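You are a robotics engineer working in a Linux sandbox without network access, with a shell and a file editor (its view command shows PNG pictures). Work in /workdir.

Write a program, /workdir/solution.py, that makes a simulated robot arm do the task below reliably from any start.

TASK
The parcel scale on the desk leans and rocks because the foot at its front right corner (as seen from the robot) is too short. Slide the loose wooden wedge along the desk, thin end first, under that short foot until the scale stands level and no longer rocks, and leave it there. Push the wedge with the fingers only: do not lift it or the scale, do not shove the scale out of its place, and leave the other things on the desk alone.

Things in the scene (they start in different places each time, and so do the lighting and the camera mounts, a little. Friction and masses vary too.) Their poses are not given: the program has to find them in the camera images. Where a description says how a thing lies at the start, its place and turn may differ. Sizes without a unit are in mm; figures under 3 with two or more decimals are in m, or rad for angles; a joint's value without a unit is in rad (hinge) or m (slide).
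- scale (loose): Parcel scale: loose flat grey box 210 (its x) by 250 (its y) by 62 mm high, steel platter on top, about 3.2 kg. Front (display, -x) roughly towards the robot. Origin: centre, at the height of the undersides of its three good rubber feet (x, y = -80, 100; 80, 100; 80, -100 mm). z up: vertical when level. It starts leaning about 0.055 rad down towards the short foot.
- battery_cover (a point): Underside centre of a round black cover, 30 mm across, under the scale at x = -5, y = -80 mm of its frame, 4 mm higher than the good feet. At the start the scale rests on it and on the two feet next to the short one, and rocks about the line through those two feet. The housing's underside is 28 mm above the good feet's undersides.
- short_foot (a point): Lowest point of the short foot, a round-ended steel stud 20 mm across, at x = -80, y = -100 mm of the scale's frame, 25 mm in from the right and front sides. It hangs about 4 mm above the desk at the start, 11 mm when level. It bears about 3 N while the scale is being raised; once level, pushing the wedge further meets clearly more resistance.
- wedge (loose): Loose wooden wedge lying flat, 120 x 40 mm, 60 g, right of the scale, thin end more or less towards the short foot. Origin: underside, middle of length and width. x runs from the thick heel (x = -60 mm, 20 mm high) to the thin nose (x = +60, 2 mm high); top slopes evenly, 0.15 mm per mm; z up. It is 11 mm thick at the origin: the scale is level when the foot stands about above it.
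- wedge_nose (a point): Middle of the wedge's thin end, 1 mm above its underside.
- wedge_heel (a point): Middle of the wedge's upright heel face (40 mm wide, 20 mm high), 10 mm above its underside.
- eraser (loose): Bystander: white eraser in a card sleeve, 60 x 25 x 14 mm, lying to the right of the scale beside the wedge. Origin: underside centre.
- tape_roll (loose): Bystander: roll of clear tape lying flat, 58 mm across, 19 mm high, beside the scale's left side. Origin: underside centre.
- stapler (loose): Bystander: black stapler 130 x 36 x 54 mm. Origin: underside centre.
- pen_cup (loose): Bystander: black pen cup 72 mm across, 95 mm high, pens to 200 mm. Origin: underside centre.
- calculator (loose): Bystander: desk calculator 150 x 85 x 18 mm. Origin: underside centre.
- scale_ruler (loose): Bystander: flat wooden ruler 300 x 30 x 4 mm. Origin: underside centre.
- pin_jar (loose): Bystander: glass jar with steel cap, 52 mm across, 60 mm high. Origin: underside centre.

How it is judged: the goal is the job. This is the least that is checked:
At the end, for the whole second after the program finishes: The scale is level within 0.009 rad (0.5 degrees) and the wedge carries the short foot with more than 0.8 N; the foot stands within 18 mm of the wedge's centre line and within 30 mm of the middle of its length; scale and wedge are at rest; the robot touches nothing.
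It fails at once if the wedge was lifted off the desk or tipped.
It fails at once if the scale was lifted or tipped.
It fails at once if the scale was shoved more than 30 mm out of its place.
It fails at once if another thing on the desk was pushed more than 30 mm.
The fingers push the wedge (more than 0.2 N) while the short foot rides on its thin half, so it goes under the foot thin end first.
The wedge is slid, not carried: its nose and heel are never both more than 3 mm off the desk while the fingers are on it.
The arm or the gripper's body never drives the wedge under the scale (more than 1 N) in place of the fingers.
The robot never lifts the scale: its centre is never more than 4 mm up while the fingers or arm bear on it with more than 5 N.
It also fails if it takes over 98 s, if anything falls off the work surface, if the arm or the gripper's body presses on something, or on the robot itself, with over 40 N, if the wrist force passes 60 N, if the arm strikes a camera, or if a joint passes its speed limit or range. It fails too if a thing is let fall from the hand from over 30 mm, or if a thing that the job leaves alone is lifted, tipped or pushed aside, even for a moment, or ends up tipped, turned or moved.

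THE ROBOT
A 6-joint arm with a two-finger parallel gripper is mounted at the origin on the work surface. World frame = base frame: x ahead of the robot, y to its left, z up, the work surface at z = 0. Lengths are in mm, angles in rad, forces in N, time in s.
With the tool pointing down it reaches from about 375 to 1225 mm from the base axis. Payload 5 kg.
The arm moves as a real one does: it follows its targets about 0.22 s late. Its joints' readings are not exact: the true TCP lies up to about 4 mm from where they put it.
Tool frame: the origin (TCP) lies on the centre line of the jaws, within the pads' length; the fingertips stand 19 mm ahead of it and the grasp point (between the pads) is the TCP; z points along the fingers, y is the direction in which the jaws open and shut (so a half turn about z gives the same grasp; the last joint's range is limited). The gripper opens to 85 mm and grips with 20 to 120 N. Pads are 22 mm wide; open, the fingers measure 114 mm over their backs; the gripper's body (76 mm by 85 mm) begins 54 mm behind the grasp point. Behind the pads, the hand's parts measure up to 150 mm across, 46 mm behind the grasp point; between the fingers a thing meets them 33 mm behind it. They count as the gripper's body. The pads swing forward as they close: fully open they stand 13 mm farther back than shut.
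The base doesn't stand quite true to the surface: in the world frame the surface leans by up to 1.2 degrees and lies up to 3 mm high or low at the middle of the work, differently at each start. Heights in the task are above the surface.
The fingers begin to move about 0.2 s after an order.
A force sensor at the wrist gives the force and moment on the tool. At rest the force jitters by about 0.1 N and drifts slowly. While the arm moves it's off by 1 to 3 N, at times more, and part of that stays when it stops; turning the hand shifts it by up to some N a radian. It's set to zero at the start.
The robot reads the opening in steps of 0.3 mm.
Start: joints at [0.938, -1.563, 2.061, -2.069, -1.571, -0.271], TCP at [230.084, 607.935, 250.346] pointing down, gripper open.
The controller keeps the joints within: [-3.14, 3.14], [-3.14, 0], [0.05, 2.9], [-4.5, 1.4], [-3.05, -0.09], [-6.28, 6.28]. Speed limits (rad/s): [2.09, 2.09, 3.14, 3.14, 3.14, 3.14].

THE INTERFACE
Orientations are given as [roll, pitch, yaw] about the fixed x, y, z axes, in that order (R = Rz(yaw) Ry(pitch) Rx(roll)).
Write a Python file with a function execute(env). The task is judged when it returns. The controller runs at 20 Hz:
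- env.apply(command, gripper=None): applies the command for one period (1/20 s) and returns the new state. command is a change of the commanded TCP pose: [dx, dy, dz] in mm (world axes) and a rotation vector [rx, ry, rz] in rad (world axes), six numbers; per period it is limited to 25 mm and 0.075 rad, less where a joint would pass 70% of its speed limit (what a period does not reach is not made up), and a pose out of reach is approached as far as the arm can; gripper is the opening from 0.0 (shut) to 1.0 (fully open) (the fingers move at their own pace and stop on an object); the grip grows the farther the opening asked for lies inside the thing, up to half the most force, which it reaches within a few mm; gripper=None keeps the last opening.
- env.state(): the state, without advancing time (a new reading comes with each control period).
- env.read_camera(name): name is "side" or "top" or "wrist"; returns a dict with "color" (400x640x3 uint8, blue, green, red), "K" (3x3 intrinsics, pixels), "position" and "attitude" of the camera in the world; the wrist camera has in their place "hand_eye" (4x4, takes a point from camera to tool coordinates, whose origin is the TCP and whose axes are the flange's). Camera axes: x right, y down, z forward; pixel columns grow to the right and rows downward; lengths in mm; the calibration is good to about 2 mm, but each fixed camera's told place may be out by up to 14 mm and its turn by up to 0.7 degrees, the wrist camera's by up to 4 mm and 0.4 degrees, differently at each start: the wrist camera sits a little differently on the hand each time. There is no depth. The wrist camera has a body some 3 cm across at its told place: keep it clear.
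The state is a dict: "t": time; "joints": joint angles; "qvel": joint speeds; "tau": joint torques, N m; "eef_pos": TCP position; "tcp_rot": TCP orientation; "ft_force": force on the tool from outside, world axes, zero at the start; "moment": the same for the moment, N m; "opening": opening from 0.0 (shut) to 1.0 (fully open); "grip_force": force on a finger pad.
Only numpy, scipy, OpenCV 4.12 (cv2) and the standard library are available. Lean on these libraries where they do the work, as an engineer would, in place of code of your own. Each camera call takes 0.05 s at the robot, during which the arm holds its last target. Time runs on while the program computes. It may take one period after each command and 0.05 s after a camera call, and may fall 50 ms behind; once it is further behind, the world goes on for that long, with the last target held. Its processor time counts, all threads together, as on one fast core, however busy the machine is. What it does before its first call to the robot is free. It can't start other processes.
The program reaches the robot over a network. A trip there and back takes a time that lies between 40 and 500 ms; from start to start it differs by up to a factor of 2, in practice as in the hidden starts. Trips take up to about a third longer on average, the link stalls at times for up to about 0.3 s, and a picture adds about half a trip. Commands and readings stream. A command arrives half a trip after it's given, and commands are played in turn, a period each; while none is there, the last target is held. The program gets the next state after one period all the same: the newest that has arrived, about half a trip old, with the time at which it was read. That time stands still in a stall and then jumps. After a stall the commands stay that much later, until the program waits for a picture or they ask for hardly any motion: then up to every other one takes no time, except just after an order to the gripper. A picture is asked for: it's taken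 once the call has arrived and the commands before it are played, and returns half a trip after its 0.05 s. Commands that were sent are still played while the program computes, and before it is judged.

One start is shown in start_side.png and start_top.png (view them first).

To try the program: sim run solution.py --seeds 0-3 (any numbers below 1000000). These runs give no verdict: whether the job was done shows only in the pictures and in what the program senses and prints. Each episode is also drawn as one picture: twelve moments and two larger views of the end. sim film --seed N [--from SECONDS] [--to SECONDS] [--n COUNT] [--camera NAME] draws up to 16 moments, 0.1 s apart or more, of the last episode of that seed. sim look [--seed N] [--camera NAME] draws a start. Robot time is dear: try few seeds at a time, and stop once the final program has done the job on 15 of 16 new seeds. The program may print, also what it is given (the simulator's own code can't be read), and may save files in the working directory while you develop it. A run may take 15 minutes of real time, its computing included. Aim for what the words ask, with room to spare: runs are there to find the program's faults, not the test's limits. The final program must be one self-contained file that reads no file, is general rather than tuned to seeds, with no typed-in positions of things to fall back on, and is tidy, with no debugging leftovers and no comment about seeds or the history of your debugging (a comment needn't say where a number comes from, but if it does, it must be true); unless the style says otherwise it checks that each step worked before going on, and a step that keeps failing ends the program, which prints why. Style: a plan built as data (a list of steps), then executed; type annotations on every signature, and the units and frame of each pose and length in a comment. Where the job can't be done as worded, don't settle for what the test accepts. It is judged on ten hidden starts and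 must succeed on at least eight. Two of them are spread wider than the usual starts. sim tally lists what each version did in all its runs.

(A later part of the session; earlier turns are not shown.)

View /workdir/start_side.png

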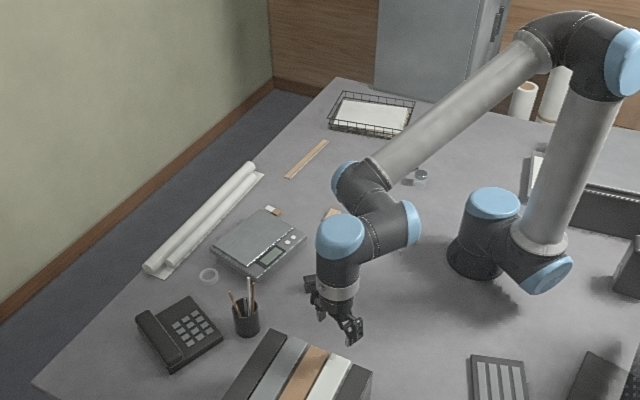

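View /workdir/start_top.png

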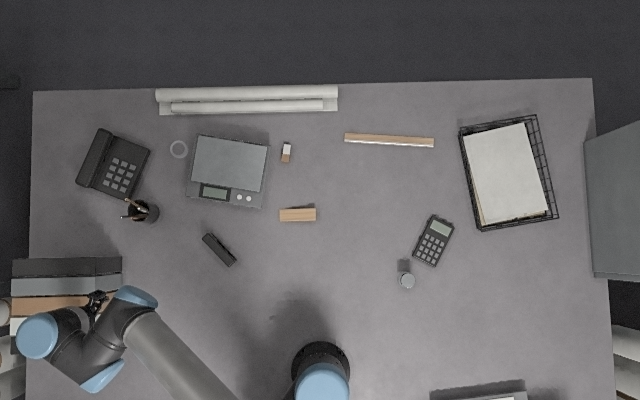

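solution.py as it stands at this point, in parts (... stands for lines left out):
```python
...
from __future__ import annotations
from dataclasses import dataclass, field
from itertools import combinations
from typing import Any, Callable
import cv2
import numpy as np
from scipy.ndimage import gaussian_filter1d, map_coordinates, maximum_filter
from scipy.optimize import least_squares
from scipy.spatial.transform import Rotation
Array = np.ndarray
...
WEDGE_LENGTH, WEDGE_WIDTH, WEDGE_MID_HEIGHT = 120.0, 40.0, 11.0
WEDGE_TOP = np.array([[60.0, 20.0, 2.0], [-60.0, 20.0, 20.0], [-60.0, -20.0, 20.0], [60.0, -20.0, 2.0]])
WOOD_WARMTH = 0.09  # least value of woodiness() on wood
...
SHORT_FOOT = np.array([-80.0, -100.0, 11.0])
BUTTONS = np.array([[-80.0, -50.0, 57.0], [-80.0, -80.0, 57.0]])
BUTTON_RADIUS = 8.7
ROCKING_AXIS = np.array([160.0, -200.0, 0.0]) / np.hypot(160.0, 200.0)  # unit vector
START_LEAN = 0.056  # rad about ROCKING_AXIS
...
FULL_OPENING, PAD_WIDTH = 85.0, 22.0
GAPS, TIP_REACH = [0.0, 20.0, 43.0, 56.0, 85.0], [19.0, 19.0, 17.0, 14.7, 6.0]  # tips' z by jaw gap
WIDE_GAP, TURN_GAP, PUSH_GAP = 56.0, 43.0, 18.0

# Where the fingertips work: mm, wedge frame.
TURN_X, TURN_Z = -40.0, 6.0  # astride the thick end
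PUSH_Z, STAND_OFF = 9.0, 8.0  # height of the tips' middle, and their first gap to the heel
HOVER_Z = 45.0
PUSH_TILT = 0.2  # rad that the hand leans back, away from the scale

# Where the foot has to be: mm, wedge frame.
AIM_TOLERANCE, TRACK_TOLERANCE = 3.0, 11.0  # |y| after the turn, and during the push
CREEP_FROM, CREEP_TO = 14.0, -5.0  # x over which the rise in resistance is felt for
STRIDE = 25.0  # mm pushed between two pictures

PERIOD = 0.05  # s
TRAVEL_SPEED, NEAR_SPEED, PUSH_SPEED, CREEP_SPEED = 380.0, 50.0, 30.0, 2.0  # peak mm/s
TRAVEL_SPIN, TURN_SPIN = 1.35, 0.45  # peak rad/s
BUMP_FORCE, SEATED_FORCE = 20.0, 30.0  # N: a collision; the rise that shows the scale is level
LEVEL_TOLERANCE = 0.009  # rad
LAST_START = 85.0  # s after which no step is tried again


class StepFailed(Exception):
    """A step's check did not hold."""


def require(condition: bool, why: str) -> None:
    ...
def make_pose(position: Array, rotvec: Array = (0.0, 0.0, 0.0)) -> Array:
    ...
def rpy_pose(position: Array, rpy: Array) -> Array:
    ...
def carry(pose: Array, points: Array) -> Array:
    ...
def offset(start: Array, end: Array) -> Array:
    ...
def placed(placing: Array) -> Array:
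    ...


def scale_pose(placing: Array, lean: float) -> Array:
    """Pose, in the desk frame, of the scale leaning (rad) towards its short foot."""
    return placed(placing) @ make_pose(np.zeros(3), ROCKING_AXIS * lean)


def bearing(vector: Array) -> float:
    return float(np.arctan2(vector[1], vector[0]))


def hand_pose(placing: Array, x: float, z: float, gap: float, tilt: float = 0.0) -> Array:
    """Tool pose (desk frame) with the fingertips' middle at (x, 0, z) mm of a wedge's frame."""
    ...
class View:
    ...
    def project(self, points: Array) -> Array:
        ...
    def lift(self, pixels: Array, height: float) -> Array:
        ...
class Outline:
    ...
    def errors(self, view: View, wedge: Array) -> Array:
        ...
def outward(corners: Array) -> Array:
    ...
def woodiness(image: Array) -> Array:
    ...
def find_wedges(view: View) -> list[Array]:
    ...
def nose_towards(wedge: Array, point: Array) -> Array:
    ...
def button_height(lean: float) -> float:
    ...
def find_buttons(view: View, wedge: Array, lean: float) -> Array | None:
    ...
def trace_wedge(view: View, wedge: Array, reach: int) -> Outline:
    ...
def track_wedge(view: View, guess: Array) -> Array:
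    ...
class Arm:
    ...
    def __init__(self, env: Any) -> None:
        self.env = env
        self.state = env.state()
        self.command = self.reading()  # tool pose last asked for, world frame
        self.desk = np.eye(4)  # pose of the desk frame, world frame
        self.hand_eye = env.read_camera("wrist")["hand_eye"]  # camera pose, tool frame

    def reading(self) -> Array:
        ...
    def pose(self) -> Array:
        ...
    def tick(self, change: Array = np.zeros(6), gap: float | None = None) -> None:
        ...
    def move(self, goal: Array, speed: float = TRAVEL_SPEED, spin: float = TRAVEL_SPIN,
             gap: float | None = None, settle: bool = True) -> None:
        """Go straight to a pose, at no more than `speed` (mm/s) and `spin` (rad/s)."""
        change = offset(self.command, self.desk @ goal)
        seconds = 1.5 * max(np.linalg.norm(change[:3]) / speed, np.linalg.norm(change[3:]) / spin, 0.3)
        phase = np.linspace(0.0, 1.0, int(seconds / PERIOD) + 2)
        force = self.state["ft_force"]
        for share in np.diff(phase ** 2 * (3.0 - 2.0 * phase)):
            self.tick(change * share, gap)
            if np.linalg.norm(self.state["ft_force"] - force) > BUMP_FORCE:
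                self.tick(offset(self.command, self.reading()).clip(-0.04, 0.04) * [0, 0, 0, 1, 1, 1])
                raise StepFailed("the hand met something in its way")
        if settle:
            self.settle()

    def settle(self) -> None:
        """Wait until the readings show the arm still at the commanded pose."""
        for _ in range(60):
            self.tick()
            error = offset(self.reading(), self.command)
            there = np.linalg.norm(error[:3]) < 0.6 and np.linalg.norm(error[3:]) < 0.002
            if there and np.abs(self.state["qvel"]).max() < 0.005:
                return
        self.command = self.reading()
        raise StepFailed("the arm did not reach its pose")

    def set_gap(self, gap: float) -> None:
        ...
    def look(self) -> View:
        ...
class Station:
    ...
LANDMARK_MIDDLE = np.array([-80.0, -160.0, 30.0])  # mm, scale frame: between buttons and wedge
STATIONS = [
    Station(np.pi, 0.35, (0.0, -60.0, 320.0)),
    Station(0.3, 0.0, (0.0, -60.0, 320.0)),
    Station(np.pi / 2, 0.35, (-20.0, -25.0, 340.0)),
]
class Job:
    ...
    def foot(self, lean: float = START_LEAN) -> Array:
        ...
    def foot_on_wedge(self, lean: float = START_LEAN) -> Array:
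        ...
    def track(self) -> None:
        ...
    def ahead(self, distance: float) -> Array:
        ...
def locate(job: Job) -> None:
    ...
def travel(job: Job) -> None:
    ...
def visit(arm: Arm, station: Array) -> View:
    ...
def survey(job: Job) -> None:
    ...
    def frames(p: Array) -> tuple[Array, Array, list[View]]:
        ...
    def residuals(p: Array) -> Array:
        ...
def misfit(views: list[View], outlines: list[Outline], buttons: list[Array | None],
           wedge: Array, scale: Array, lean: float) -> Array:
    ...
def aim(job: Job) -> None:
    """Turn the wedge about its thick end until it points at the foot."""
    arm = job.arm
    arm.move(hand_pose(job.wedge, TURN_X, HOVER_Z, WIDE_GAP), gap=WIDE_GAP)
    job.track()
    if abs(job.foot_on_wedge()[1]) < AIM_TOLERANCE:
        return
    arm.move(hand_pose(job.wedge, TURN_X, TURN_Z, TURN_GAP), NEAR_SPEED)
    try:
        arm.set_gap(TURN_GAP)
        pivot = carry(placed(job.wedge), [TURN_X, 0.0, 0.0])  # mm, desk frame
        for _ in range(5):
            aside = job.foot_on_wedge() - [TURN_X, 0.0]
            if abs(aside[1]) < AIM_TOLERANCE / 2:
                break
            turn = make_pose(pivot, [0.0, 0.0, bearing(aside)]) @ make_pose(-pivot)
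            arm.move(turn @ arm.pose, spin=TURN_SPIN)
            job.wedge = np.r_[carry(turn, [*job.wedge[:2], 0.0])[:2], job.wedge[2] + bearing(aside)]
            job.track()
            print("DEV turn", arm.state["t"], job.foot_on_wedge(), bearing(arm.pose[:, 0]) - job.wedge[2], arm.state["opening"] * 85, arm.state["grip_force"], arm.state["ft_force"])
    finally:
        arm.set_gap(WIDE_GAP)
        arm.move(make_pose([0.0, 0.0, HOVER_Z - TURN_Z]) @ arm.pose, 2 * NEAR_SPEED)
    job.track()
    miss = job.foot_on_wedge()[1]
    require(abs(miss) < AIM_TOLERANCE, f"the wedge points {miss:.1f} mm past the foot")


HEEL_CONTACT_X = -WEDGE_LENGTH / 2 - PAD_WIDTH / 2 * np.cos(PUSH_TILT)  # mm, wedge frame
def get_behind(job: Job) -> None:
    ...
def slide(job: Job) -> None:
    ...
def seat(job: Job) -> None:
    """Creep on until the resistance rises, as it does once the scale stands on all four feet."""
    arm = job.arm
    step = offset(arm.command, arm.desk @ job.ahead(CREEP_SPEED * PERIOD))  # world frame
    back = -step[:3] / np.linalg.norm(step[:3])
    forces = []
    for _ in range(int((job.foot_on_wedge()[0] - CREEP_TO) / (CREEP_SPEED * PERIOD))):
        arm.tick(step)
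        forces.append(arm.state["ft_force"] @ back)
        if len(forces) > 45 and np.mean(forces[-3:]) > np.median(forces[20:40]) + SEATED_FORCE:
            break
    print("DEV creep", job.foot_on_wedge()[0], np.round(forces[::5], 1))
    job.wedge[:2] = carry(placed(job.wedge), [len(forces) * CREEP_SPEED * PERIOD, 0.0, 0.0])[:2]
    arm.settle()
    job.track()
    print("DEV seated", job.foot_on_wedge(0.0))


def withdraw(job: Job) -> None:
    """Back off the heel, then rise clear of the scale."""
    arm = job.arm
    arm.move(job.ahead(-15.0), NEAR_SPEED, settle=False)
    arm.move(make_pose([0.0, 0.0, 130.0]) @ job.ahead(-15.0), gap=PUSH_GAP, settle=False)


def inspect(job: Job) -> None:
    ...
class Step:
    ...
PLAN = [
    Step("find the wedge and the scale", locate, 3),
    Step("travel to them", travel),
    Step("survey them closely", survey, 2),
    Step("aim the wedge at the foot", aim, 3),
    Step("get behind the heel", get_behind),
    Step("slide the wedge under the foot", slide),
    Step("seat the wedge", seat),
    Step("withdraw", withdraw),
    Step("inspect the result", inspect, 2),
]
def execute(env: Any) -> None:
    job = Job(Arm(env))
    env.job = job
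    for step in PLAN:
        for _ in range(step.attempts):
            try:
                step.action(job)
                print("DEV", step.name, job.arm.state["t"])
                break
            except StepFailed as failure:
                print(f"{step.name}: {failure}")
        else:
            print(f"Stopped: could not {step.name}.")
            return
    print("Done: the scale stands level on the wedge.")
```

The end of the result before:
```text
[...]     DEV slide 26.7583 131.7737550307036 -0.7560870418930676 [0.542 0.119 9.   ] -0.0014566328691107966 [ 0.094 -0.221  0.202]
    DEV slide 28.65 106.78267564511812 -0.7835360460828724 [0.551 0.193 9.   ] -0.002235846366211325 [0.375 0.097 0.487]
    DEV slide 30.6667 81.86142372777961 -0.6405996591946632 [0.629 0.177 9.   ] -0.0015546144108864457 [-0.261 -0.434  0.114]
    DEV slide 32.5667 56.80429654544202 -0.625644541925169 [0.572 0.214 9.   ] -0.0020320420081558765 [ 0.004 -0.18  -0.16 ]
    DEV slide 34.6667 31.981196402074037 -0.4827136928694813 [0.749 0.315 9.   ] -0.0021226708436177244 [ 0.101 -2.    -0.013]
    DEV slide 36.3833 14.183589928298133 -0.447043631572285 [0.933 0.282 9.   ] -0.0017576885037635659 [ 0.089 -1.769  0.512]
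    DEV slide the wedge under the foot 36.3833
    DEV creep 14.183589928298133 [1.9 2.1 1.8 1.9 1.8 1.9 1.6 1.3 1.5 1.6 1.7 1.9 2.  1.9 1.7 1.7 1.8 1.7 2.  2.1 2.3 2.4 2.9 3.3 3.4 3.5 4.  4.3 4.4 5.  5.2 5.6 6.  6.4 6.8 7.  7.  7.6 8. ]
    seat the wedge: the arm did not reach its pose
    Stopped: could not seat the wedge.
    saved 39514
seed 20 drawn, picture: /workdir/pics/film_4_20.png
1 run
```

```bash
cd /workdir; cat > dev/pl.py <<'E'
import pickle,sys,numpy as np
np.set_printoptions(precision=2,suppress=True,linewidth=200)
shots,log=pickle.load(open(f'data/run_{sys.argv[1]}.pkl','rb'))
a,b,st=float(sys.argv[2]),float(sys.argv[3]),int(sys.argv[4])
c=np.cumsum([l[0][:3] for l in log],0)+[230.084,607.935,250.346]
for i in range(0,len(log),st):
    s=log[i][2]
    if a<s['t']<b: print(round(s['t'],2),s['eef_pos'],c[i]-s['eef_pos'],s['ft_force'],np.abs(s['qvel']).max().round(4),round(s['opening']*85,1))
E
python3 dev/pl.py 39514 35 53 6
```

View /workdir/pics/film_4_20.png

```text
35.01 [503.49 -42.6   30.61] [-0.62  5.8  -0.18] [-0.16 -2.12  0.05] 0.0116 18.1
35.3 [503.07 -37.75  30.53] [-0.97  9.46 -0.24] [ 0.05 -1.98  0.55] 0.0432 18.1
35.62 [502.42 -30.68  30.42] [-0.63  5.76 -0.18] [ 0.16 -1.53  0.28] 0.0211 18.1
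35.92 [502.02 -26.29  30.33] [-0.23  1.37 -0.1 ] [ 0.26 -1.89  0.68] 0.0176 18.1
36.43 [501.92 -25.07  30.32] [-0.13  0.26 -0.09] [ 0.15 -1.86  0.6 ] 0.001 18.1
36.73 [501.91 -24.95  30.32] [-0.18  0.74 -0.1 ] [-0.02 -2.08  0.42] 0.0021 18.1
37.03 [501.87 -24.42  30.32] [-0.2   0.8  -0.11] [ 0.1  -1.78  0.57] 0.0038 18.1
37.33 [501.78 -23.81  30.28] [-0.16  0.79 -0.08] [ 0.11 -1.86  0.63] 0.0041 18.1
37.63 [501.75 -23.21  30.28] [-0.18  0.78 -0.09] [ 0.12 -1.81  0.47] 0.0037 18.1
37.93 [501.71 -22.63  30.28] [-0.19  0.8  -0.1 ] [-0.11 -1.58  0.51] 0.0041 18.1
38.23 [501.65 -22.03  30.27] [-0.19  0.8  -0.1 ] [ 0.22 -1.43  0.52] 0.0036 18.1
38.52 [501.6  -21.45  30.26] [-0.19  0.82 -0.1 ] [-0.2  -1.58  0.62] 0.0036 18.1
38.83 [501.54 -20.84  30.25] [-0.19  0.81 -0.1 ] [ 0.   -1.57  0.67] 0.0041 18.1
39.13 [501.49 -20.24  30.24] [-0.19  0.8  -0.1 ] [-0.47 -1.94  0.73] 0.0046 18.1
39.42 [501.44 -19.68  30.24] [-0.2   0.84 -0.11] [-0.15 -2.02  0.64] 0.0043 18.1
39.73 [501.37 -19.05  30.22] [-0.18  0.81 -0.1 ] [-0.35 -1.76  0.52] 0.0034 18.1
40.03 [501.32 -18.46  30.21] [-0.19  0.81 -0.1 ] [-0.3  -1.78  0.5 ] 0.0032 18.1
40.33 [501.26 -17.84  30.2 ] [-0.18  0.79 -0.1 ] [ 0.05 -1.87  0.76] 0.0038 18.1
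40.63 [501.22 -17.23  30.19] [-0.19  0.78 -0.1 ] [ 0.09 -1.74  0.67] 0.0031 18.1
40.93 [501.18 -16.65  30.19] [-0.21  0.8  -0.11] [-0.03 -1.97  0.96] 0.0032 18.1
41.23 [501.14 -16.09  30.19] [-0.22  0.83 -0.13] [ 0.12 -2.17  0.92] 0.0038 18.1
41.52 [501.09 -15.52  30.19] [-0.23  0.87 -0.13] [-0.12 -2.3   0.84] 0.0035 18.1
41.83 [501.05 -14.92  30.17] [-0.24  0.86 -0.12] [ 0.08 -2.64  0.74] 0.0045 18.1
42.12 [500.99 -14.36  30.16] [-0.23  0.9  -0.13] [ 0.02 -3.08  0.59] 0.0033 18.1
42.43 [500.95 -13.77  30.17] [-0.25  0.91 -0.14] [ 0.26 -3.33  0.59] 0.0036 18.1
42.73 [500.92 -13.21  30.17] [-0.27  0.94 -0.15] [ 0.33 -3.67  0.4 ] 0.0031 18.1
43.03 [500.87 -12.61  30.16] [-0.28  0.94 -0.15] [ 0.37 -4.28  0.42] 0.0036 18.1
43.33 [500.83 -12.05  30.15] [-0.29  0.98 -0.16] [-0.1 -4.6  0.5] 0.0033 18.1
43.63 [500.8  -11.48  30.16] [-0.31  1.01 -0.18] [ 0.15 -4.94  0.27] 0.0048 18.1
43.93 [500.75 -10.91  30.15] [-0.32  1.03 -0.18] [ 0.16 -5.16 -0.05] 0.0042 18.1
44.23 [500.71 -10.33  30.15] [-0.33  1.05 -0.18] [ 0.47 -5.66 -0.19] 0.0039 18.1
44.53 [500.67  -9.76  30.15] [-0.35  1.08 -0.19] [ 0.41 -6.48 -0.12] 0.0037 18.1
44.83 [500.63  -9.19  30.15] [-0.36  1.11 -0.21] [ 0.41 -6.52 -0.09] 0.0042 18.1
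45.13 [500.58  -8.61  30.14] [-0.36  1.13 -0.2 ] [ 0.28 -7.03 -0.07] 0.0033 18.1
45.43 [500.54  -8.04  30.14] [-0.38  1.15 -0.21] [ 0.53 -7.01 -0.05] 0.0043 18.1
45.73 [500.51  -7.47  30.14] [-0.4   1.18 -0.22] [ 0.56 -7.4  -0.5 ] 0.0033 18.1
46.01 [500.46  -6.93  30.13] [-0.39  1.03 -0.22] [ 0.71 -7.94 -0.48] 0.0044 18.1
46.33 [500.42  -6.49  30.13] [-0.35  0.6  -0.22] [ 0.57 -8.31 -0.64] 0.0008 18.1
46.63 [500.4   -6.43  30.1 ] [-0.33  0.54 -0.2 ] [ 0.74 -7.77 -0.49] 0.0007 18.1
46.93 [500.41  -6.42  30.11] [-0.34  0.53 -0.21] [ 0.66 -7.79 -0.63] 0.0013 18.1
47.23 [500.41  -6.43  30.11] [-0.34  0.54 -0.21] [ 0.61 -7.8  -0.52] 0.0008 18.1
47.53 [500.41  -6.43  30.11] [-0.34  0.53 -0.2 ] [ 0.55 -7.78 -0.56] 0.0007 18.1
47.83 [500.41  -6.44  30.12] [-0.34  0.54 -0.21] [ 0.67 -7.84 -0.52] 0.0012 18.1
48.13 [500.41  -6.43  30.11] [-0.34  0.54 -0.2 ] [ 0.78 -7.83 -0.57] 0.0007 18.1
48.43 [500.4   -6.42  30.11] [-0.33  0.53 -0.2 ] [ 0.51 -7.8  -0.53] 0.0016 18.1
48.72 [500.42  -6.44  30.12] [-0.35  0.54 -0.22] [ 0.64 -7.97 -0.6 ] 0.0008 18.1
49.02 [500.41  -6.43  30.12] [ 0.08 -3.85  6.32] [ 0.54 -7.93 -0.58] 0.0019 18.1
49.33 [500.44 -11.78  38.21] [  2.85 -27.7   41.7 ] [-0.67  0.31 -0.91] 0.3179 18.1
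49.63 [503.12 -35.24  73.31] [ 0.28 -5.43  8.38] [-0.09 -0.26  0.86] 0.2289 18.1
49.93 [503.42 -40.3   81.18] [-0.02 -0.36  0.51] [-0.22  0.   -0.03] 0.0169 18.1
50.23 [503.39 -40.64  81.65] [ 0.01 -0.02  0.04] [-0.18  0.27 -0.23] 0.0022 18.1
50.53 [503.39 -40.65  81.68] [ 0.02 -0.01  0.01] [-0.16  0.39 -0.16] 0.0009 18.1
50.83 [503.4  -40.67  81.69] [ 0.01  0.   -0.  ] [-0.25  0.34 -0.21] 0.0008 18.1
51.13 [503.4  -40.66  81.69] [ 0.   -0.01 -0.  ] [-0.09  0.45 -0.29] 0.0012 18.1
51.43 [503.4  -40.66  81.69] [ 0.01 -0.   -0.  ] [-0.3   0.36 -0.33] 0.0005 18.1
51.73 [503.4  -40.66  81.69] [ 0.01 -0.    0.  ] [-0.13  0.29 -0.14] 0.0008 18.1
52.02 [503.4  -40.67  81.69] [ 0.  0. -0.] [-0.29  0.28 -0.27] 0.001 18.1
52.33 [503.39 -40.66  81.68] [ 0.01 -0.01  0.01] [-0.14  0.32 -0.22] 0.0006 18.1
```

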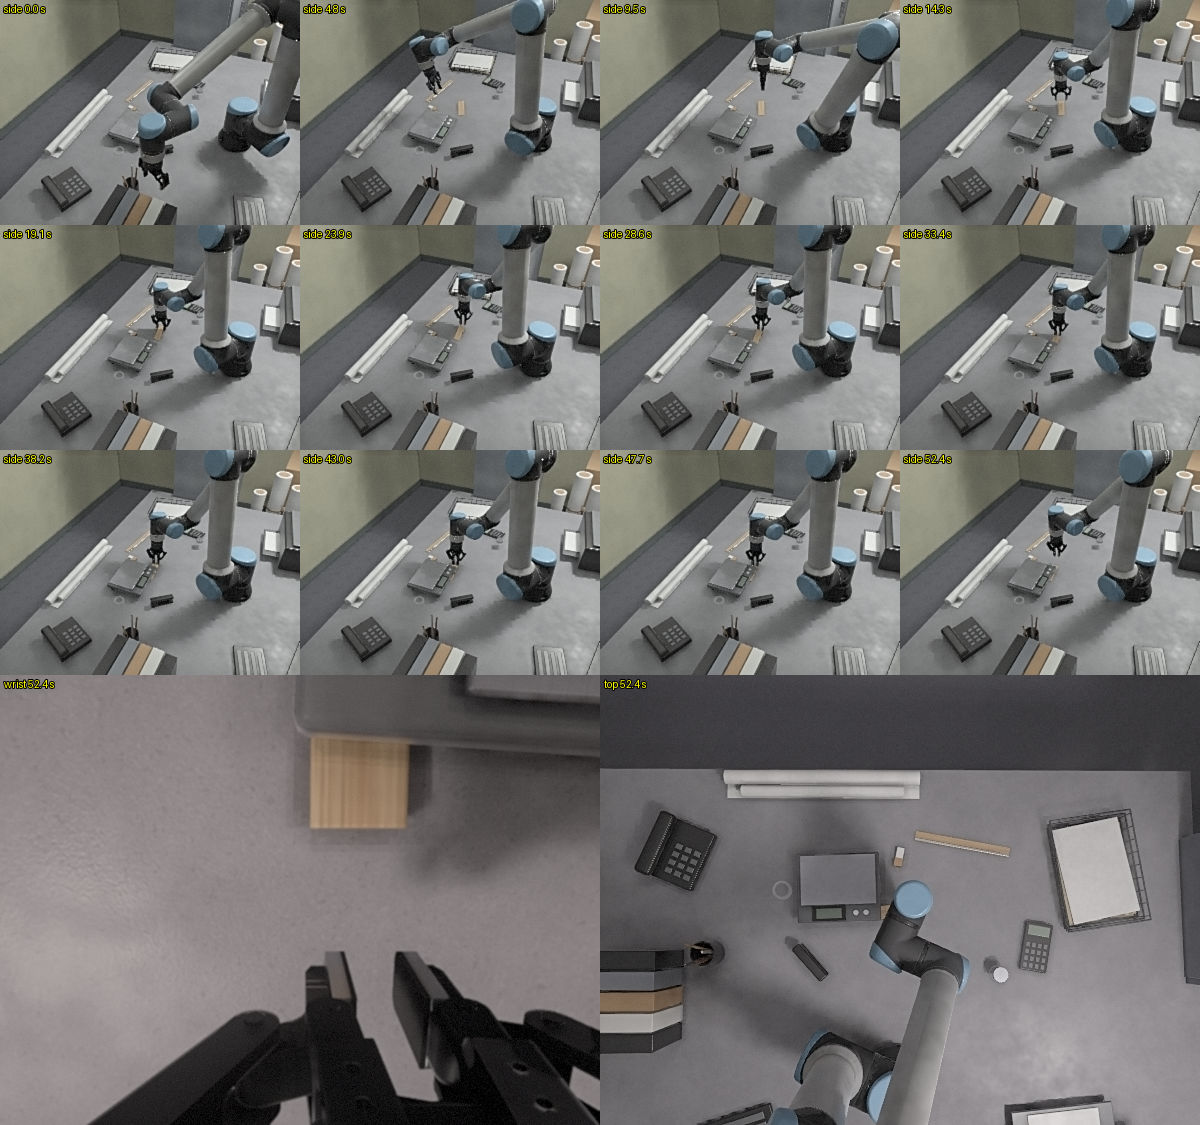

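```bash
cd /workdir; python3 - <<'E'
t=open('solution.py').read()
def rep(a,b):
    global t
    assert t.count(a)==1,a
    t=t.replace(a,b)
rep("""        for share in np.diff(phase ** 2 * (3.0 - 2.0 * phase)):
            self.tick(change * share, gap)
            if np.linalg.norm(self.state["ft_force"] - force) > BUMP_FORCE:
                self.tick(offset(self.command, self.reading()).clip(-0.04, 0.04) * [0, 0, 0, 1, 1, 1])
""","""        shares = np.diff(phase ** 2 * (3.0 - 2.0 * phase))
        for done, share in enumerate(shares):
            self.tick(change * share, gap)
            if np.linalg.norm(self.state["ft_force"] - force) > BUMP_FORCE:
                for undone in shares[done::-1]:
                    self.tick(-change * undone)
""")
rep("< 0.6 and np.linalg.norm(error[3:]) < 0.002","< 1.5 and np.linalg.norm(error[3:]) < 0.01")
rep("""        self.command = self.reading()
        raise""","        raise")
rep("BUMP_FORCE, SEATED_FORCE = 20.0, 30.0","BUMP_FORCE, SEATED_FORCE = 15.0, 2.0")
rep("LAST_START = 85.0  # s after which no step is tried again\n","")
rep("""CREEP_FROM, CREEP_TO = 14.0, -5.0  # x over which the rise in resistance is felt for
""","""CREEP_FROM = 14.0  # x at which the slow, feeling push begins
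SEAT_FROM, SEAT_TO = 5.0, -3.0  # x between which that push may end
""")
rep("""HOVER_Z = 45.0
""","""HOVER_Z = 45.0
TURN_PLAY = 0.115  # rad that the hand turns, at least, before the pads bear on the wedge's sides
""")
rep("""            turn = make_pose(pivot, [0.0, 0.0, bearing(aside)]) @ make_pose(-pivot)
            arm.move(turn @ arm.pose, spin=TURN_SPIN)
            job.wedge = np.r_[carry(turn, [*job.wedge[:2], 0.0])[:2], job.wedge[2] + bearing(aside)]
""","""            turn, sense = bearing(aside), np.sign(aside[1])
            lead = sense * bearing((np.linalg.inv(placed(job.wedge)) @ arm.pose)[:, 0])  # rad, hand ahead of wedge
            slack = sense * max(TURN_PLAY - lead, 0.0)
            arm.move(about(pivot, turn + slack) @ arm.pose, spin=TURN_SPIN)
            job.wedge = np.r_[(about(pivot, turn) @ placed(job.wedge))[:2, 3], job.wedge[2] + turn]
""")
rep('''def bearing(''','''def about(pivot: Array, angle: float) -> Array:
    """The motion that turns by an angle (rad) about the vertical through a point (mm, desk frame)."""
    return make_pose(pivot, [0.0, 0.0, angle]) @ make_pose(-pivot)


def bearing(''')
a=t.index("    forces = []\n"); b=t.index("def withdraw")
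t=t[:a]+'''    foot_xs = np.arange(job.foot_on_wedge()[0], SEAT_TO, -CREEP_SPEED * PERIOD)  # mm, wedge frame
    forces = []
    for foot_x in foot_xs:
        arm.tick(step)
        forces.append(arm.state["ft_force"] @ back)
        if foot_x < SEAT_FROM and np.mean(forces[-4:]) > np.median(forces[:50]) + SEATED_FORCE:
            break
    else:
        print("No clear rise in resistance; the wedge was set by sight.")
    print("DEV creep", job.foot_on_wedge()[0], np.round(forces[::5], 1))
    job.wedge[:2] = carry(placed(job.wedge), [len(forces) * CREEP_SPEED * PERIOD, 0.0, 0.0])[:2]
    arm.settle()
    job.track()
    print("DEV seated", job.foot_on_wedge(0.0))


'''+t[b:]
rep("    env.job = job\n","")
open('solution.py','w').write(t)
E
python3 dev/mk.py touch; sim run dev/run.py --seeds 26,42,1 || true
```

```text
seed 26: stopped at 56.88 s: the program stopped with an error, or used up its computing time (56.88 s, 0.31 s of it while the program computed)
  peaks (forces smoothed over 0.04 s; joint_speed as a share of its limit): {'wrist_N': 49.76, 'joint_speed': 0.57}
  printed:
    Traceback (most recent call last):
      File "/workdir/dev/run.py", line 625, in execute
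        arm.move(hand_pose(job.wedge,x,60,gap),settle=False)
        ~~~~~~~~^^^^^^^^^^^^^^^^^^^^^^^^^^^^^^^^^^^^^^^^^^^^
      File "/workdir/dev/run.py", line 296, in move
        raise StepFailed("the hand met something in its way")
    program.StepFailed: the hand met something in its way
    DEV find the wedge and the scale 0.0
    DEV travel to them 3.8667
    DEV survey [ 469.175 -243.66     1.427  507.458    1.065    0.113    2.294   -0.016    0.003   -0.13    -3.113   -0.089    0.001    0.006   -0.      -0.618    0.203   -1.46     0.313    0.689   -0.332    0.264
       -1.016    2.13 ] 0.735269110678788 [True, True, True]
    DEV survey them closely 11.7917
    DEV turn 17.9333 [136.279   4.108] 0.13693564224202648 43.09320843091334 0.12448726059119508 [-0.026  0.112 -0.436]
    DEV turn 19.05 [136.358  -0.079] 0.13617667068964434 43.09320843091334 0.12740314463826508 [ 0.169  0.13  -0.241]
    DEV aim the wedge at the foot 20.8667
    DEV get behind the heel 24.1
    DEV slide 24.1 136.68376395145634 -0.17010854864571456 [-8.213  0.183  9.   ] 0.0003328155060762228 [ 0.121  0.218 -0.037]
    DEV slide 26.0583 121.24428000542258 0.06015808337286899 [1.347 0.207 9.   ] 0.0014551284812398535 [ 0.217 -0.049  0.091]
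    DEV slide 27.9167 96.29287338768353 0.024565333903524333 [1.396 0.267 9.   ] 0.0010969436490795292 [ 0.129  0.285 -0.019]
    DEV slide 29.6833 71.39277155035236 0.07096947593362302 [1.496 0.311 9.   ] 0.0013131628977192111 [-0.159 -0.068  0.189]
    DEV slide 31.6333 46.53592317560134 -0.014625077702021372 [1.639 0.382 9.   ] 0.00023686594233751634 [ 0.387 -0.968 -0.17 ]
    DEV slide 33.4167 21.76138506341715 0.16043580201852592 [1.864 0.498 9.   ] 0.0009616628564241836 [ 0.45  -2.223  0.787]
    DEV slide 34.4167 14.06163912051224 0.17239070158660752 [1.926 0.558 9.   ] 0.00046224082454870974 [ 0.369 -2.165  1.065]
    DEV slide the wedge under the foot 34.4167
    DEV creep 14.06163912051224 [2.2 2.1 2.  2.2 2.2 2.1 2.1 2.1 2.  2.  2.3 2.  2.  2.2 2.2 2.5 2.6 2.8 3.  3.2 3.3 3.5 3.8 4.2]
    DEV seated [ 2.938 -0.165]
    DEV seat the wedge 40.5833
    DEV withdraw 41.6333
    lean 0.0202 rad; foot at x 4.6, y -1.7 mm on the wedge; scale shifted 1.2 mm
    inspect the result: the scale is not level
    lean 0.0187 rad; foot at x 4.6, y -1.6 mm on the wedge; scale shifted 0.1 mm
    inspect the result: the scale is not level
    Stopped: could not inspect the result.
    TOUCH -110 18.0 [[0.4, -0.22], [0.31, -0.28], [0.13, -0.06], [0.01, 10.8]]
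    saved 41661
seed 42: stopped at 52.63 s: the program stopped with an error, or used up its computing time (52.63 s, 0.34 s of it while the program computed)
  peaks (forces smoothed over 0.04 s; joint_speed as a share of its limit): {'wrist_N': 27.49, 'joint_speed': 0.57}
  printed:
    Traceback (most recent call last):
      File "/workdir/dev/run.py", line 625, in execute
        arm.move(hand_pose(job.wedge,x,60,gap),settle=False)
        ~~~~~~~~^^^^^^^^^^^^^^^^^^^^^^^^^^^^^^^^^^^^^^^^^^^^
      File "/workdir/dev/run.py", line 296, in move
        raise StepFailed("the hand met something in its way")
    program.StepFailed: the hand met something in its way
    DEV find the wedge and the scale 0.0
    DEV travel to them 3.5167
    DEV survey [491.564 -61.473   1.91  567.59  173.994   0.111   4.267   0.      0.007   1.34   -0.3     2.474  -0.      0.002  -0.     -0.326  -0.014  -0.276  -0.061   0.214   0.143   0.392  -0.199  -0.126] 0.2534772465047183 [True, True, True]
    DEV survey them closely 11.7417
    DEV turn 18.2167 [123.603  -3.95 ] -0.13613741026484205 43.09320843091334 0.09705389677037601 [0.027 0.134 0.058]
    DEV turn 19.4667 [123.609   0.018] -0.13625919505752404 43.09320843091334 0.09833916443312773 [-0.072 -0.247 -0.047]
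    DEV aim the wedge at the foot 21.475
    DEV get behind the heel 24.9417
    DEV slide 24.9417 124.12896097878209 -0.10912957736081808 [-8.13  -0.134  9.   ] 0.0009028519936407076 [ 0.081 -0.285  0.06 ]
    DEV slide 26.8667 108.4880223823209 -0.21857892329450124 [ 1.229 -0.102  9.   ] 0.0002339282906000939 [0.17  0.075 0.001]
    DEV slide 28.775 83.49533343163546 -0.17325093693546023 [ 1.236 -0.039  9.   ] 0.00016062207611744483 [ 0.293 -0.119  0.081]
    DEV slide 30.8833 58.611958210150895 -0.12042344203467792 [1.353 0.027 9.   ] 8.456129856648786e-05 [ 0.041 -0.124  0.229]
    DEV slide 32.8667 33.83745933817656 -0.06915399503435538 [1.579 0.26  9.   ] -0.0016556395047917505 [ 0.509 -1.966  0.592]
    DEV slide 34.5417 14.109727762985983 0.12835041856106955 [1.688 0.365 9.   ] -0.0009361039146782435 [ 0.472 -1.8    2.25 ]
    DEV slide the wedge under the foot 34.5417
    DEV creep 14.109727762985983 [1.7 2.  1.8 2.  2.1 2.1 2.2 1.9 1.8 1.9 2.  2.  2.  2.1 2.  2.  1.9 1.9 2.3 2.3 3.  3.1 3.3 3.3 3.5 4.1]
    DEV seated [ 1.98  -0.138]
    DEV seat the wedge 41.2083
    DEV withdraw 42.25
    lean 0.0073 rad; foot at x 3.1, y 0.5 mm on the wedge; scale shifted 0.3 mm
    DEV inspect the result 46.375
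    Done: the scale stands level on the wedge.
    TOUCH -110 18.0 [[0.75, -0.07], [0.61, 0.01], [0.44, 0.01], [0.33, 2.95]]
    saved 39396
seed 1: stopped at 51.55 s: the program stopped with an error, or used up its computing time (51.55 s, 0.51 s of it while the program computed)
  peaks (forces smoothed over 0.04 s; joint_speed as a share of its limit): {'wrist_N': 28.35, 'joint_speed': 0.54}
  printed:
    Traceback (most recent call last):
      File "/workdir/dev/run.py", line 625, in execute
        arm.move(hand_pose(job.wedge,x,60,gap),settle=False)
        ~~~~~~~~^^^^^^^^^^^^^^^^^^^^^^^^^^^^^^^^^^^^^^^^^^^^
      File "/workdir/dev/run.py", line 296, in move
        raise StepFailed("the hand met something in its way")
    program.StepFailed: the hand met something in its way
    DEV find the wedge and the scale 0.0
    DEV travel to them 3.875
    DEV survey [ 628.719 -148.116    1.725  664.214  107.889    0.225    3.136   -0.008    0.001    2.174   -1.735    1.986    0.002    0.004    0.      -0.376   -0.077   -0.287   -0.031    0.145    0.138    0.41
       -0.069   -0.064] 0.21182344929273195 [True, True, True]
    DEV survey them closely 12.15
    DEV aim the wedge at the foot 14.2667
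    DEV get behind the heel 17.6167
    DEV slide 17.6167 140.98410182715932 -1.9379249526880358 [-8.29  -0.091  9.   ] 0.0002725233832794327 [ 0.19   0.402 -0.017]
    DEV slide 19.55 125.11167305166525 -2.6187575652477335 [0.847 0.028 9.   ] -0.003795695498784779 [ 0.44  -0.098  0.048]
    DEV slide 21.4583 99.57581801300634 -2.5257765614557 [0.311 0.053 9.   ] -0.003952295733512523 [0.258 0.015 0.169]
    DEV slide 23.3417 74.75385286340175 -2.3764237987381875 [0.489 0.107 9.   ] -0.003975558793716694 [0.044 0.238 0.351]
    DEV slide 25.2333 50.10297341511283 -2.3631883115043593 [0.841 0.181 9.   ] -0.005313140309681996 [0.415 0.028 0.085]
    DEV slide 27.2417 25.010430422920365 -2.1168050684010495 [0.75 0.37 9.  ] -0.006107081006113013 [ 0.637 -2.09   0.833]
    DEV slide 28.5167 14.162229342173973 -2.096739368813587 [0.917 0.477 9.   ] -0.00793853334078376 [ 0.952 -2.46   1.432]
    DEV slide the wedge under the foot 28.5167
    DEV creep 14.162229342173973 [2.6 2.4 2.2 2.3 2.3 2.2 2.4 2.2 2.2 2.2 2.1 2.1 2.3 2.2 2.1 2.4 2.3 2.3 2.8 2.9 3.2 3.4 4.  4.4]
    DEV seated [ 3.742 -2.196]
    DEV seat the wedge 34.7
    DEV withdraw 35.6917
    lean 0.0095 rad; foot at x 4.8, y -1.8 mm on the wedge; scale shifted 0.4 mm
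    inspect the result: the scale is not level
    lean 0.0153 rad; foot at x 5.2, y -2.1 mm on the wedge; scale shifted 0.4 mm
    inspect the result: the scale is not level
    Stopped: could not inspect the result.
    TOUCH -110 18.0 [[-0.82, 0.42], [-0.97, 0.31], [-1.09, 0.22], [-1.18, 5.74]]
    saved 40484
seed 1 drawn, picture: /workdir/pics/film_7_1.png
seed 26 drawn, picture: /workdir/pics/film_7_26.png
seed 42 drawn, picture: /workdir/pics/film_7_42.png
3 run
```

```bash
cd /workdir; cat > dev/sh.py <<'E'
import pickle,sys,numpy as np,cv2
shots,log=pickle.load(open(f'data/run_{sys.argv[1]}.pkl','rb'))
print(len(shots))
I=[shots[int(i)][2]['color'] for i in sys.argv[2:]]
while len(I)%3: I.append(I[0]*0)
cv2.imwrite('m.png',np.vstack([np.hstack(I[k:k+3]) for k in range(0,len(I),3)]))
E
python3 dev/sh.py 41661 2 3 4 5 7 10 -5 -2 -1
```

View /workdir/m.png

```text
22
```

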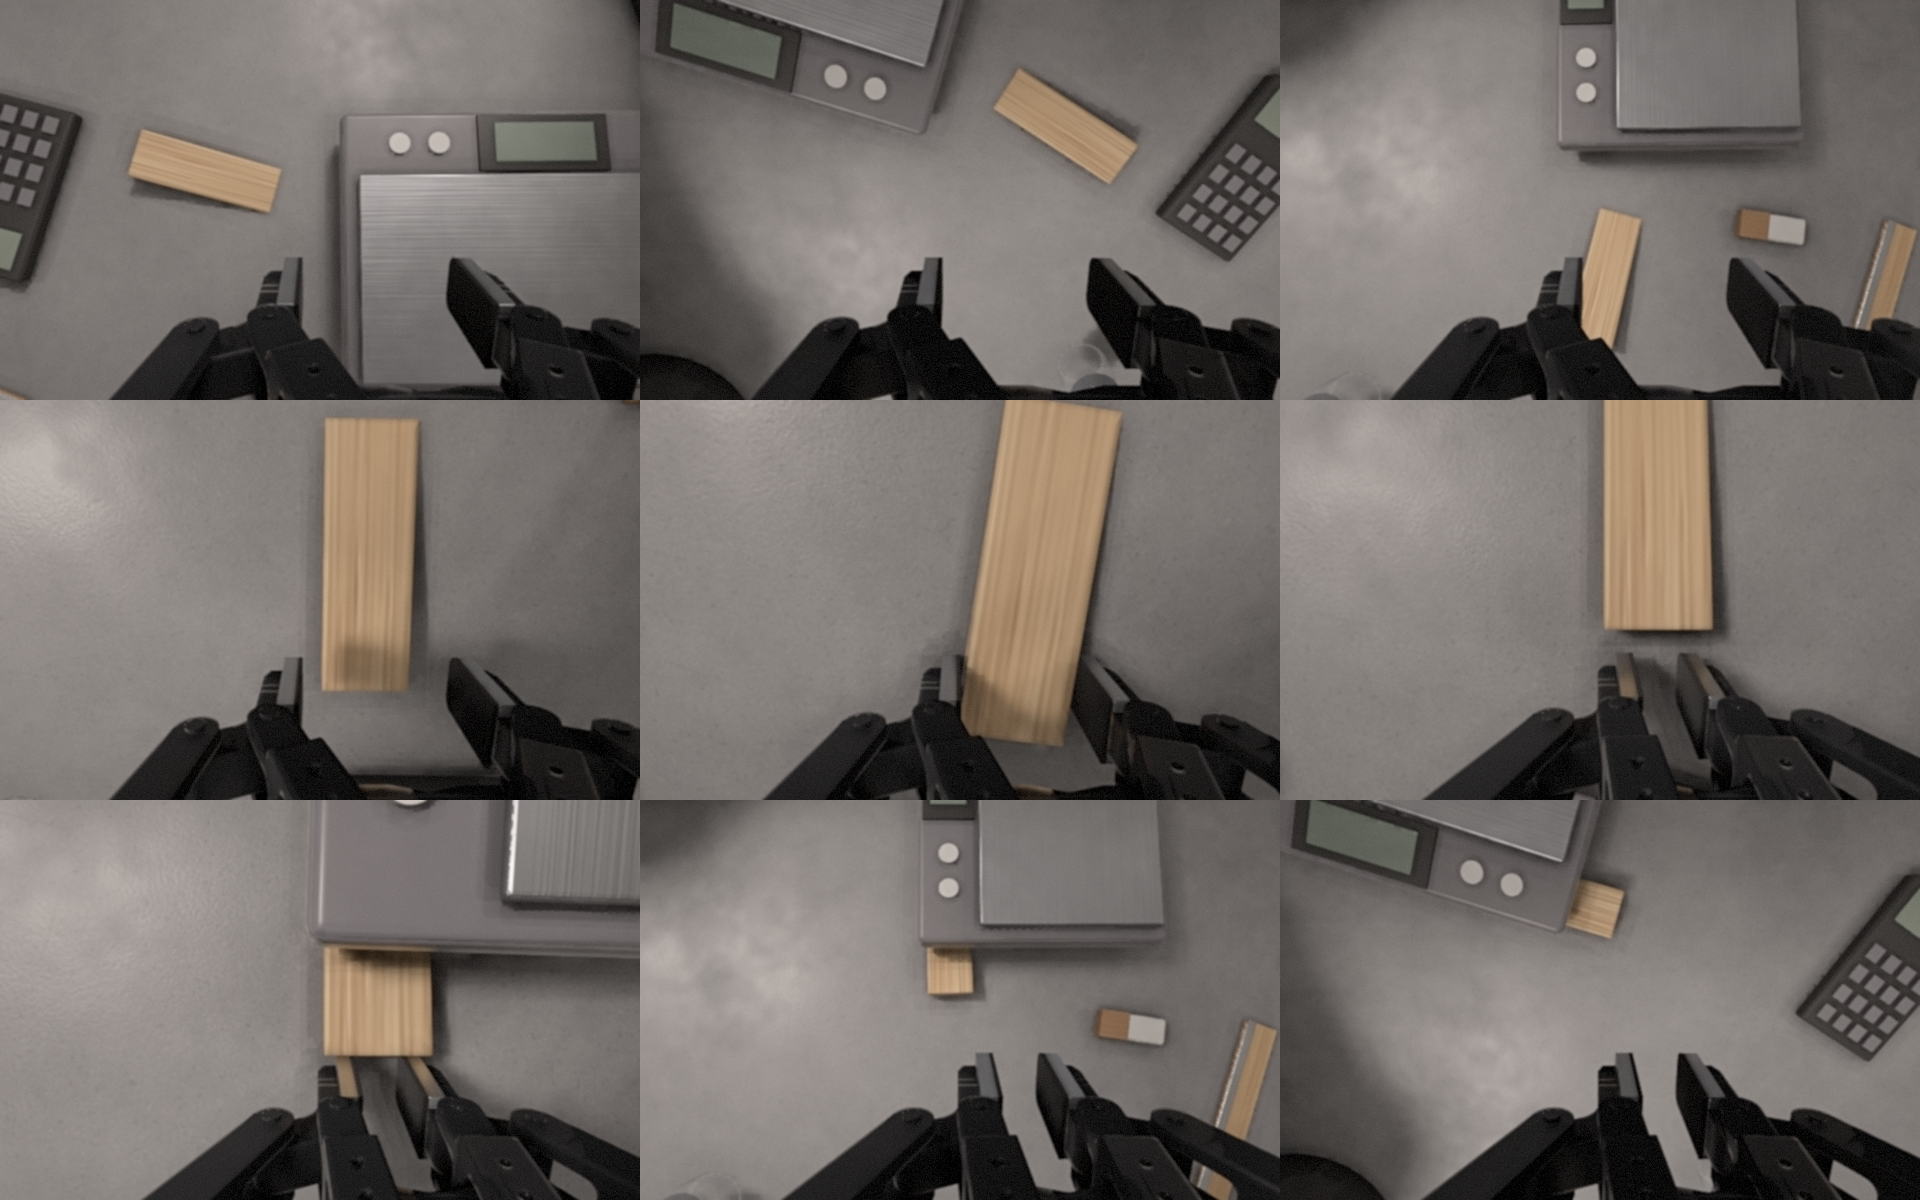

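```bash
cd /workdir; cat > dev/lean.py <<'E'
import sys,pickle; sys.path.insert(0,'.')
import solution as S
from solution import *
np.set_printoptions(precision=3,suppress=True,linewidth=200)
class FakeArm:
    def __init__(s,shots,log):
        s.shots=shots;s.log=log;s.desk=np.eye(4);s.hand_eye=shots[0][2]['hand_eye'];s.i=2;s.env=s
    def read_camera(s,n): return s.shots[1][2]
    def move(s,*a,**k): pass
    def look(s):
        n,k,c=s.shots[s.i]; s.i+=1; st=s.log[k][2]
        return View(c['color'],c['K'],np.linalg.inv(s.desk)@rpy_pose(st['eef_pos'],st['tcp_rot'])@s.hand_eye)
def hp(im):
    g=cv2.cvtColor(im,cv2.COLOR_BGR2GRAY).astype(np.float32); return np.clip(cv2.GaussianBlur(g,(0,0),1.2)-cv2.GaussianBlur(g,(0,0),5),-3,3)
def load(f):
    shots,log=pickle.load(open(f'data/run_{f}.pkl','rb'))
    arm=FakeArm(shots,log); job=Job(arm); locate(job); job.stations=[np.eye(4)]*3; survey(job); return shots,log,job
if __name__=='__main__':
  for f in sys.argv[1:]:
    shots,log,job=load(f)
    vs=[];bs=[]
    for k,j in ((1,-1),(2,-2)):
        a,b=shots[2+k][2],shots[j][2]; v=View(b['color'],b['K'],job.cameras[k])
        m=np.full((400,640),255,np.uint8); m[235:,100:]=0; m[:6]=m[-6:]=0;m[:,:6]=m[:,-6:]=0
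        box=np.array([[x,y,z] for x in(-135,135) for y in(-165,150) for z in(0,70)]); 
        cv2.fillConvexPoly(m,cv2.convexHull(np.int32(v.project(carry(placed(job.scale),box)))),0)
        box=np.array([[x,y,0] for x in(-90,90) for y in(-50,50)]); cv2.fillConvexPoly(m,cv2.convexHull(np.int32(v.project(carry(placed(job.wedge),box)))),0)
        cc,W=cv2.findTransformECC(hp(b['color']),hp(a['color']),np.eye(2,3,dtype=np.float32),cv2.MOTION_AFFINE,(3,80,1e-6),m,1)
        p=find_buttons(v,job.wedge,0.0); q=np.c_[p,[1,1]]@W.T; print('  cc',round(cc,2),'shift',(q-p)[0])
        p0=find_buttons(View(a['color'],a['K'],v.pose),job.wedge,START_LEAN)
        q=q-p0+v.project(carry(scale_pose(job.scale,START_LEAN),BUTTONS))
        vs.append(v);bs.append(q)
    r=least_squares(lambda p:np.concatenate([(v.project(carry(scale_pose(p[:3],p[3]),BUTTONS))-b).ravel() for v,b in zip(vs,bs)]),np.r_[job.scale,0],x_scale='jac')
    print(f,'LEAN %.4f'%r.x[3],'moved',r.x[:3]-job.scale,'res',np.abs(r.fun).max().round(2))
E
python3 dev/lean.py 41661 39396 40484 | cut -c1-170
```

```bash
cd /workdir; for s in $(seq 48 199); do f=$(sim look --seed $s --camera top | sed 's/picture: //'); mv $f looks/top_$s.png; done; cat > dev/dist2.py <<'E'
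import sys; sys.path.insert(0,'.')
from solution import *
np.set_printoptions(precision=0,suppress=True,linewidth=150)
K=np.array([[490.0485,0,313.5157],[0,490.0485,206.6792],[0,0,1]])
class A:
    def __init__(s,i): s.env=s; s.i=i
    def read_camera(s,n): return dict(color=cv2.imread(f'looks/top_{s.i}.png'),K=K,position=[405.8573,-26.8736,1613.2331],attitude=[-3.0504,0.0107,-1.5838])
out=[]
for i in range(200):
    j=Job(A(i))
    try: locate(j)
    except StepFailed as e: print(i,e); continue
    c=j.arm.read_camera(0); v=View(c['color'],K,rpy_pose(c['position'],c['attitude']))
    g=v.image.mean(2); m=(g<0.62*np.median(g))|(woodiness(v.image)>.09)|(g>1.45*np.median(g))
    P=v.lift(np.argwhere(m)[:,::-1],12); piv=carry(placed(j.wedge),[-40,0,0]); h=bearing(j.foot()-piv)
    Q=carry(np.linalg.inv(placed(np.r_[piv[:2],h])),P); W=carry(np.linalg.inv(placed(j.wedge)),P)
    ok=~((abs(W[:,0])<68)&(abs(W[:,1])<28)); Q=Q[ok]
    b=Q[(Q[:,0]<-20)&(abs(Q[:,1])<28)]; behind=-20-b[:,0].max() if len(b) else 999
    side=np.hypot(Q[:,0],Q[:,1]).min()
    out.append((i,behind,side,np.degrees(h-j.scale[2]-np.pi/2),np.degrees((h-j.wedge[2]+np.pi)%(2*np.pi)-np.pi),*j.wedge[:2],np.degrees(j.scale[2])))
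o=np.array(out); print(o[np.argsort(o[:,1])[:10]]); print(o[np.argsort(o[:,2])[:10]]); print(o.min(0),o.max(0))
sel=list(o[np.argsort(o[:,1])[:8],0])+list(o[np.argsort(o[:,2])[:8],0])
I=[cv2.imread(f'looks/top_{int(i)}.png')[100:300,240:480] for i in sel]
cv2.imwrite('m.png',cv2.resize(np.vstack([np.hstack(I[k:k+4]) for k in range(0,16,4)]),None,fx=1.5,fy=1.5))
E
python3 dev/dist2.py
```

View /workdir/m.png

```text
DEV survey [ 469.175 -243.66     1.427  507.458    1.065    0.113    2.294   -0.016    0.003   -0.13    -3.113   -0.089    0.001    0.006   -0.      -0.618    0.203   -1.
   -1.016    2.13 ] 0.735269110678788 [True, True, True]
  cc 0.95 shift [0.057 0.046]
  cc 0.93 shift [0.022 0.018]
41661 LEAN 0.0117 moved [ 0.331  0.463 -0.001] res 0.03
DEV survey [491.564 -61.473   1.91  567.59  173.994   0.111   4.267   0.      0.007   1.34   -0.3     2.474  -0.      0.002  -0.     -0.326  -0.014  -0.276  -0.061   0.21
  cc 0.89 shift [0.14  0.021]
  cc 0.88 shift [ 0.069 -0.006]
39396 LEAN 0.0037 moved [ 0.07  -0.065 -0.   ] res 0.09
DEV survey [ 628.719 -148.116    1.725  664.214  107.889    0.225    3.136   -0.008    0.001    2.174   -1.735    1.986    0.002    0.004    0.      -0.376   -0.077   -0.
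   -0.069   -0.064] 0.21182344929273195 [True, True, True]
  cc 0.92 shift [0.172 0.016]
  cc 0.96 shift [-0.003 -0.016]
40484 LEAN 0.0083 moved [ 0.206  0.135 -0.   ] res 0.07
```

```text
[[ 132.    8.   28.   10.  -11.  601. -126.   12.]
 [ 149.   46.   67.    4.  -19.  609. -260.    6.]
 [ 196.   50.   74.   -7.   -2.  464. -246.   12.]
 [  26.   51.   77.    2.   20.  480. -250.    5.]
 [ 192.   53.   73.    9.   -1.  406. -174.  -11.]
 [ 156.   61.   84.   -2.  -13.  525. -271.   -9.]
 [ 145.   75.   98.    9.   -5.  537. -191.   -7.]
 [ 195.   79.  100.    3.   -3.  445. -235.   -6.]
 [  10.   90.  111.    4.  -11.  499. -211.  -10.]
 [  92.   95.  115.  -15.    6.  545. -220.   -3.]]
[[ 132.    8.   28.   10.  -11.  601. -126.   12.]
 [ 191.  439.   29.    4.   -9.  593.  -24.   -1.]
 [ 184.  273.   29.    4.    7.  643.   -3.    7.]
 [ 155.  396.   29.   -1.  -18.  561.  -39.    4.]
 [  59.  176.   30.   -1.  -23.  458. -122.   -3.]
 [   7.  389.   31.   -1.  -14.  506.   28.   -8.]
 [ 168.  108.   43.    2.    2.  468. -239.    8.]
 [  99.  112.   61.    3.   -1.  635.  -83.   11.]
 [  60.  200.   64.   12.  -13.  514. -255.   12.]
 [ 149.   46.   67.    4.  -19.  609. -260.    6.]]
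[   0.    8.   28.  -15.  -25.  406. -271.  -13.] [199. 842. 195.  12.  22. 655.  68.  14.]
```

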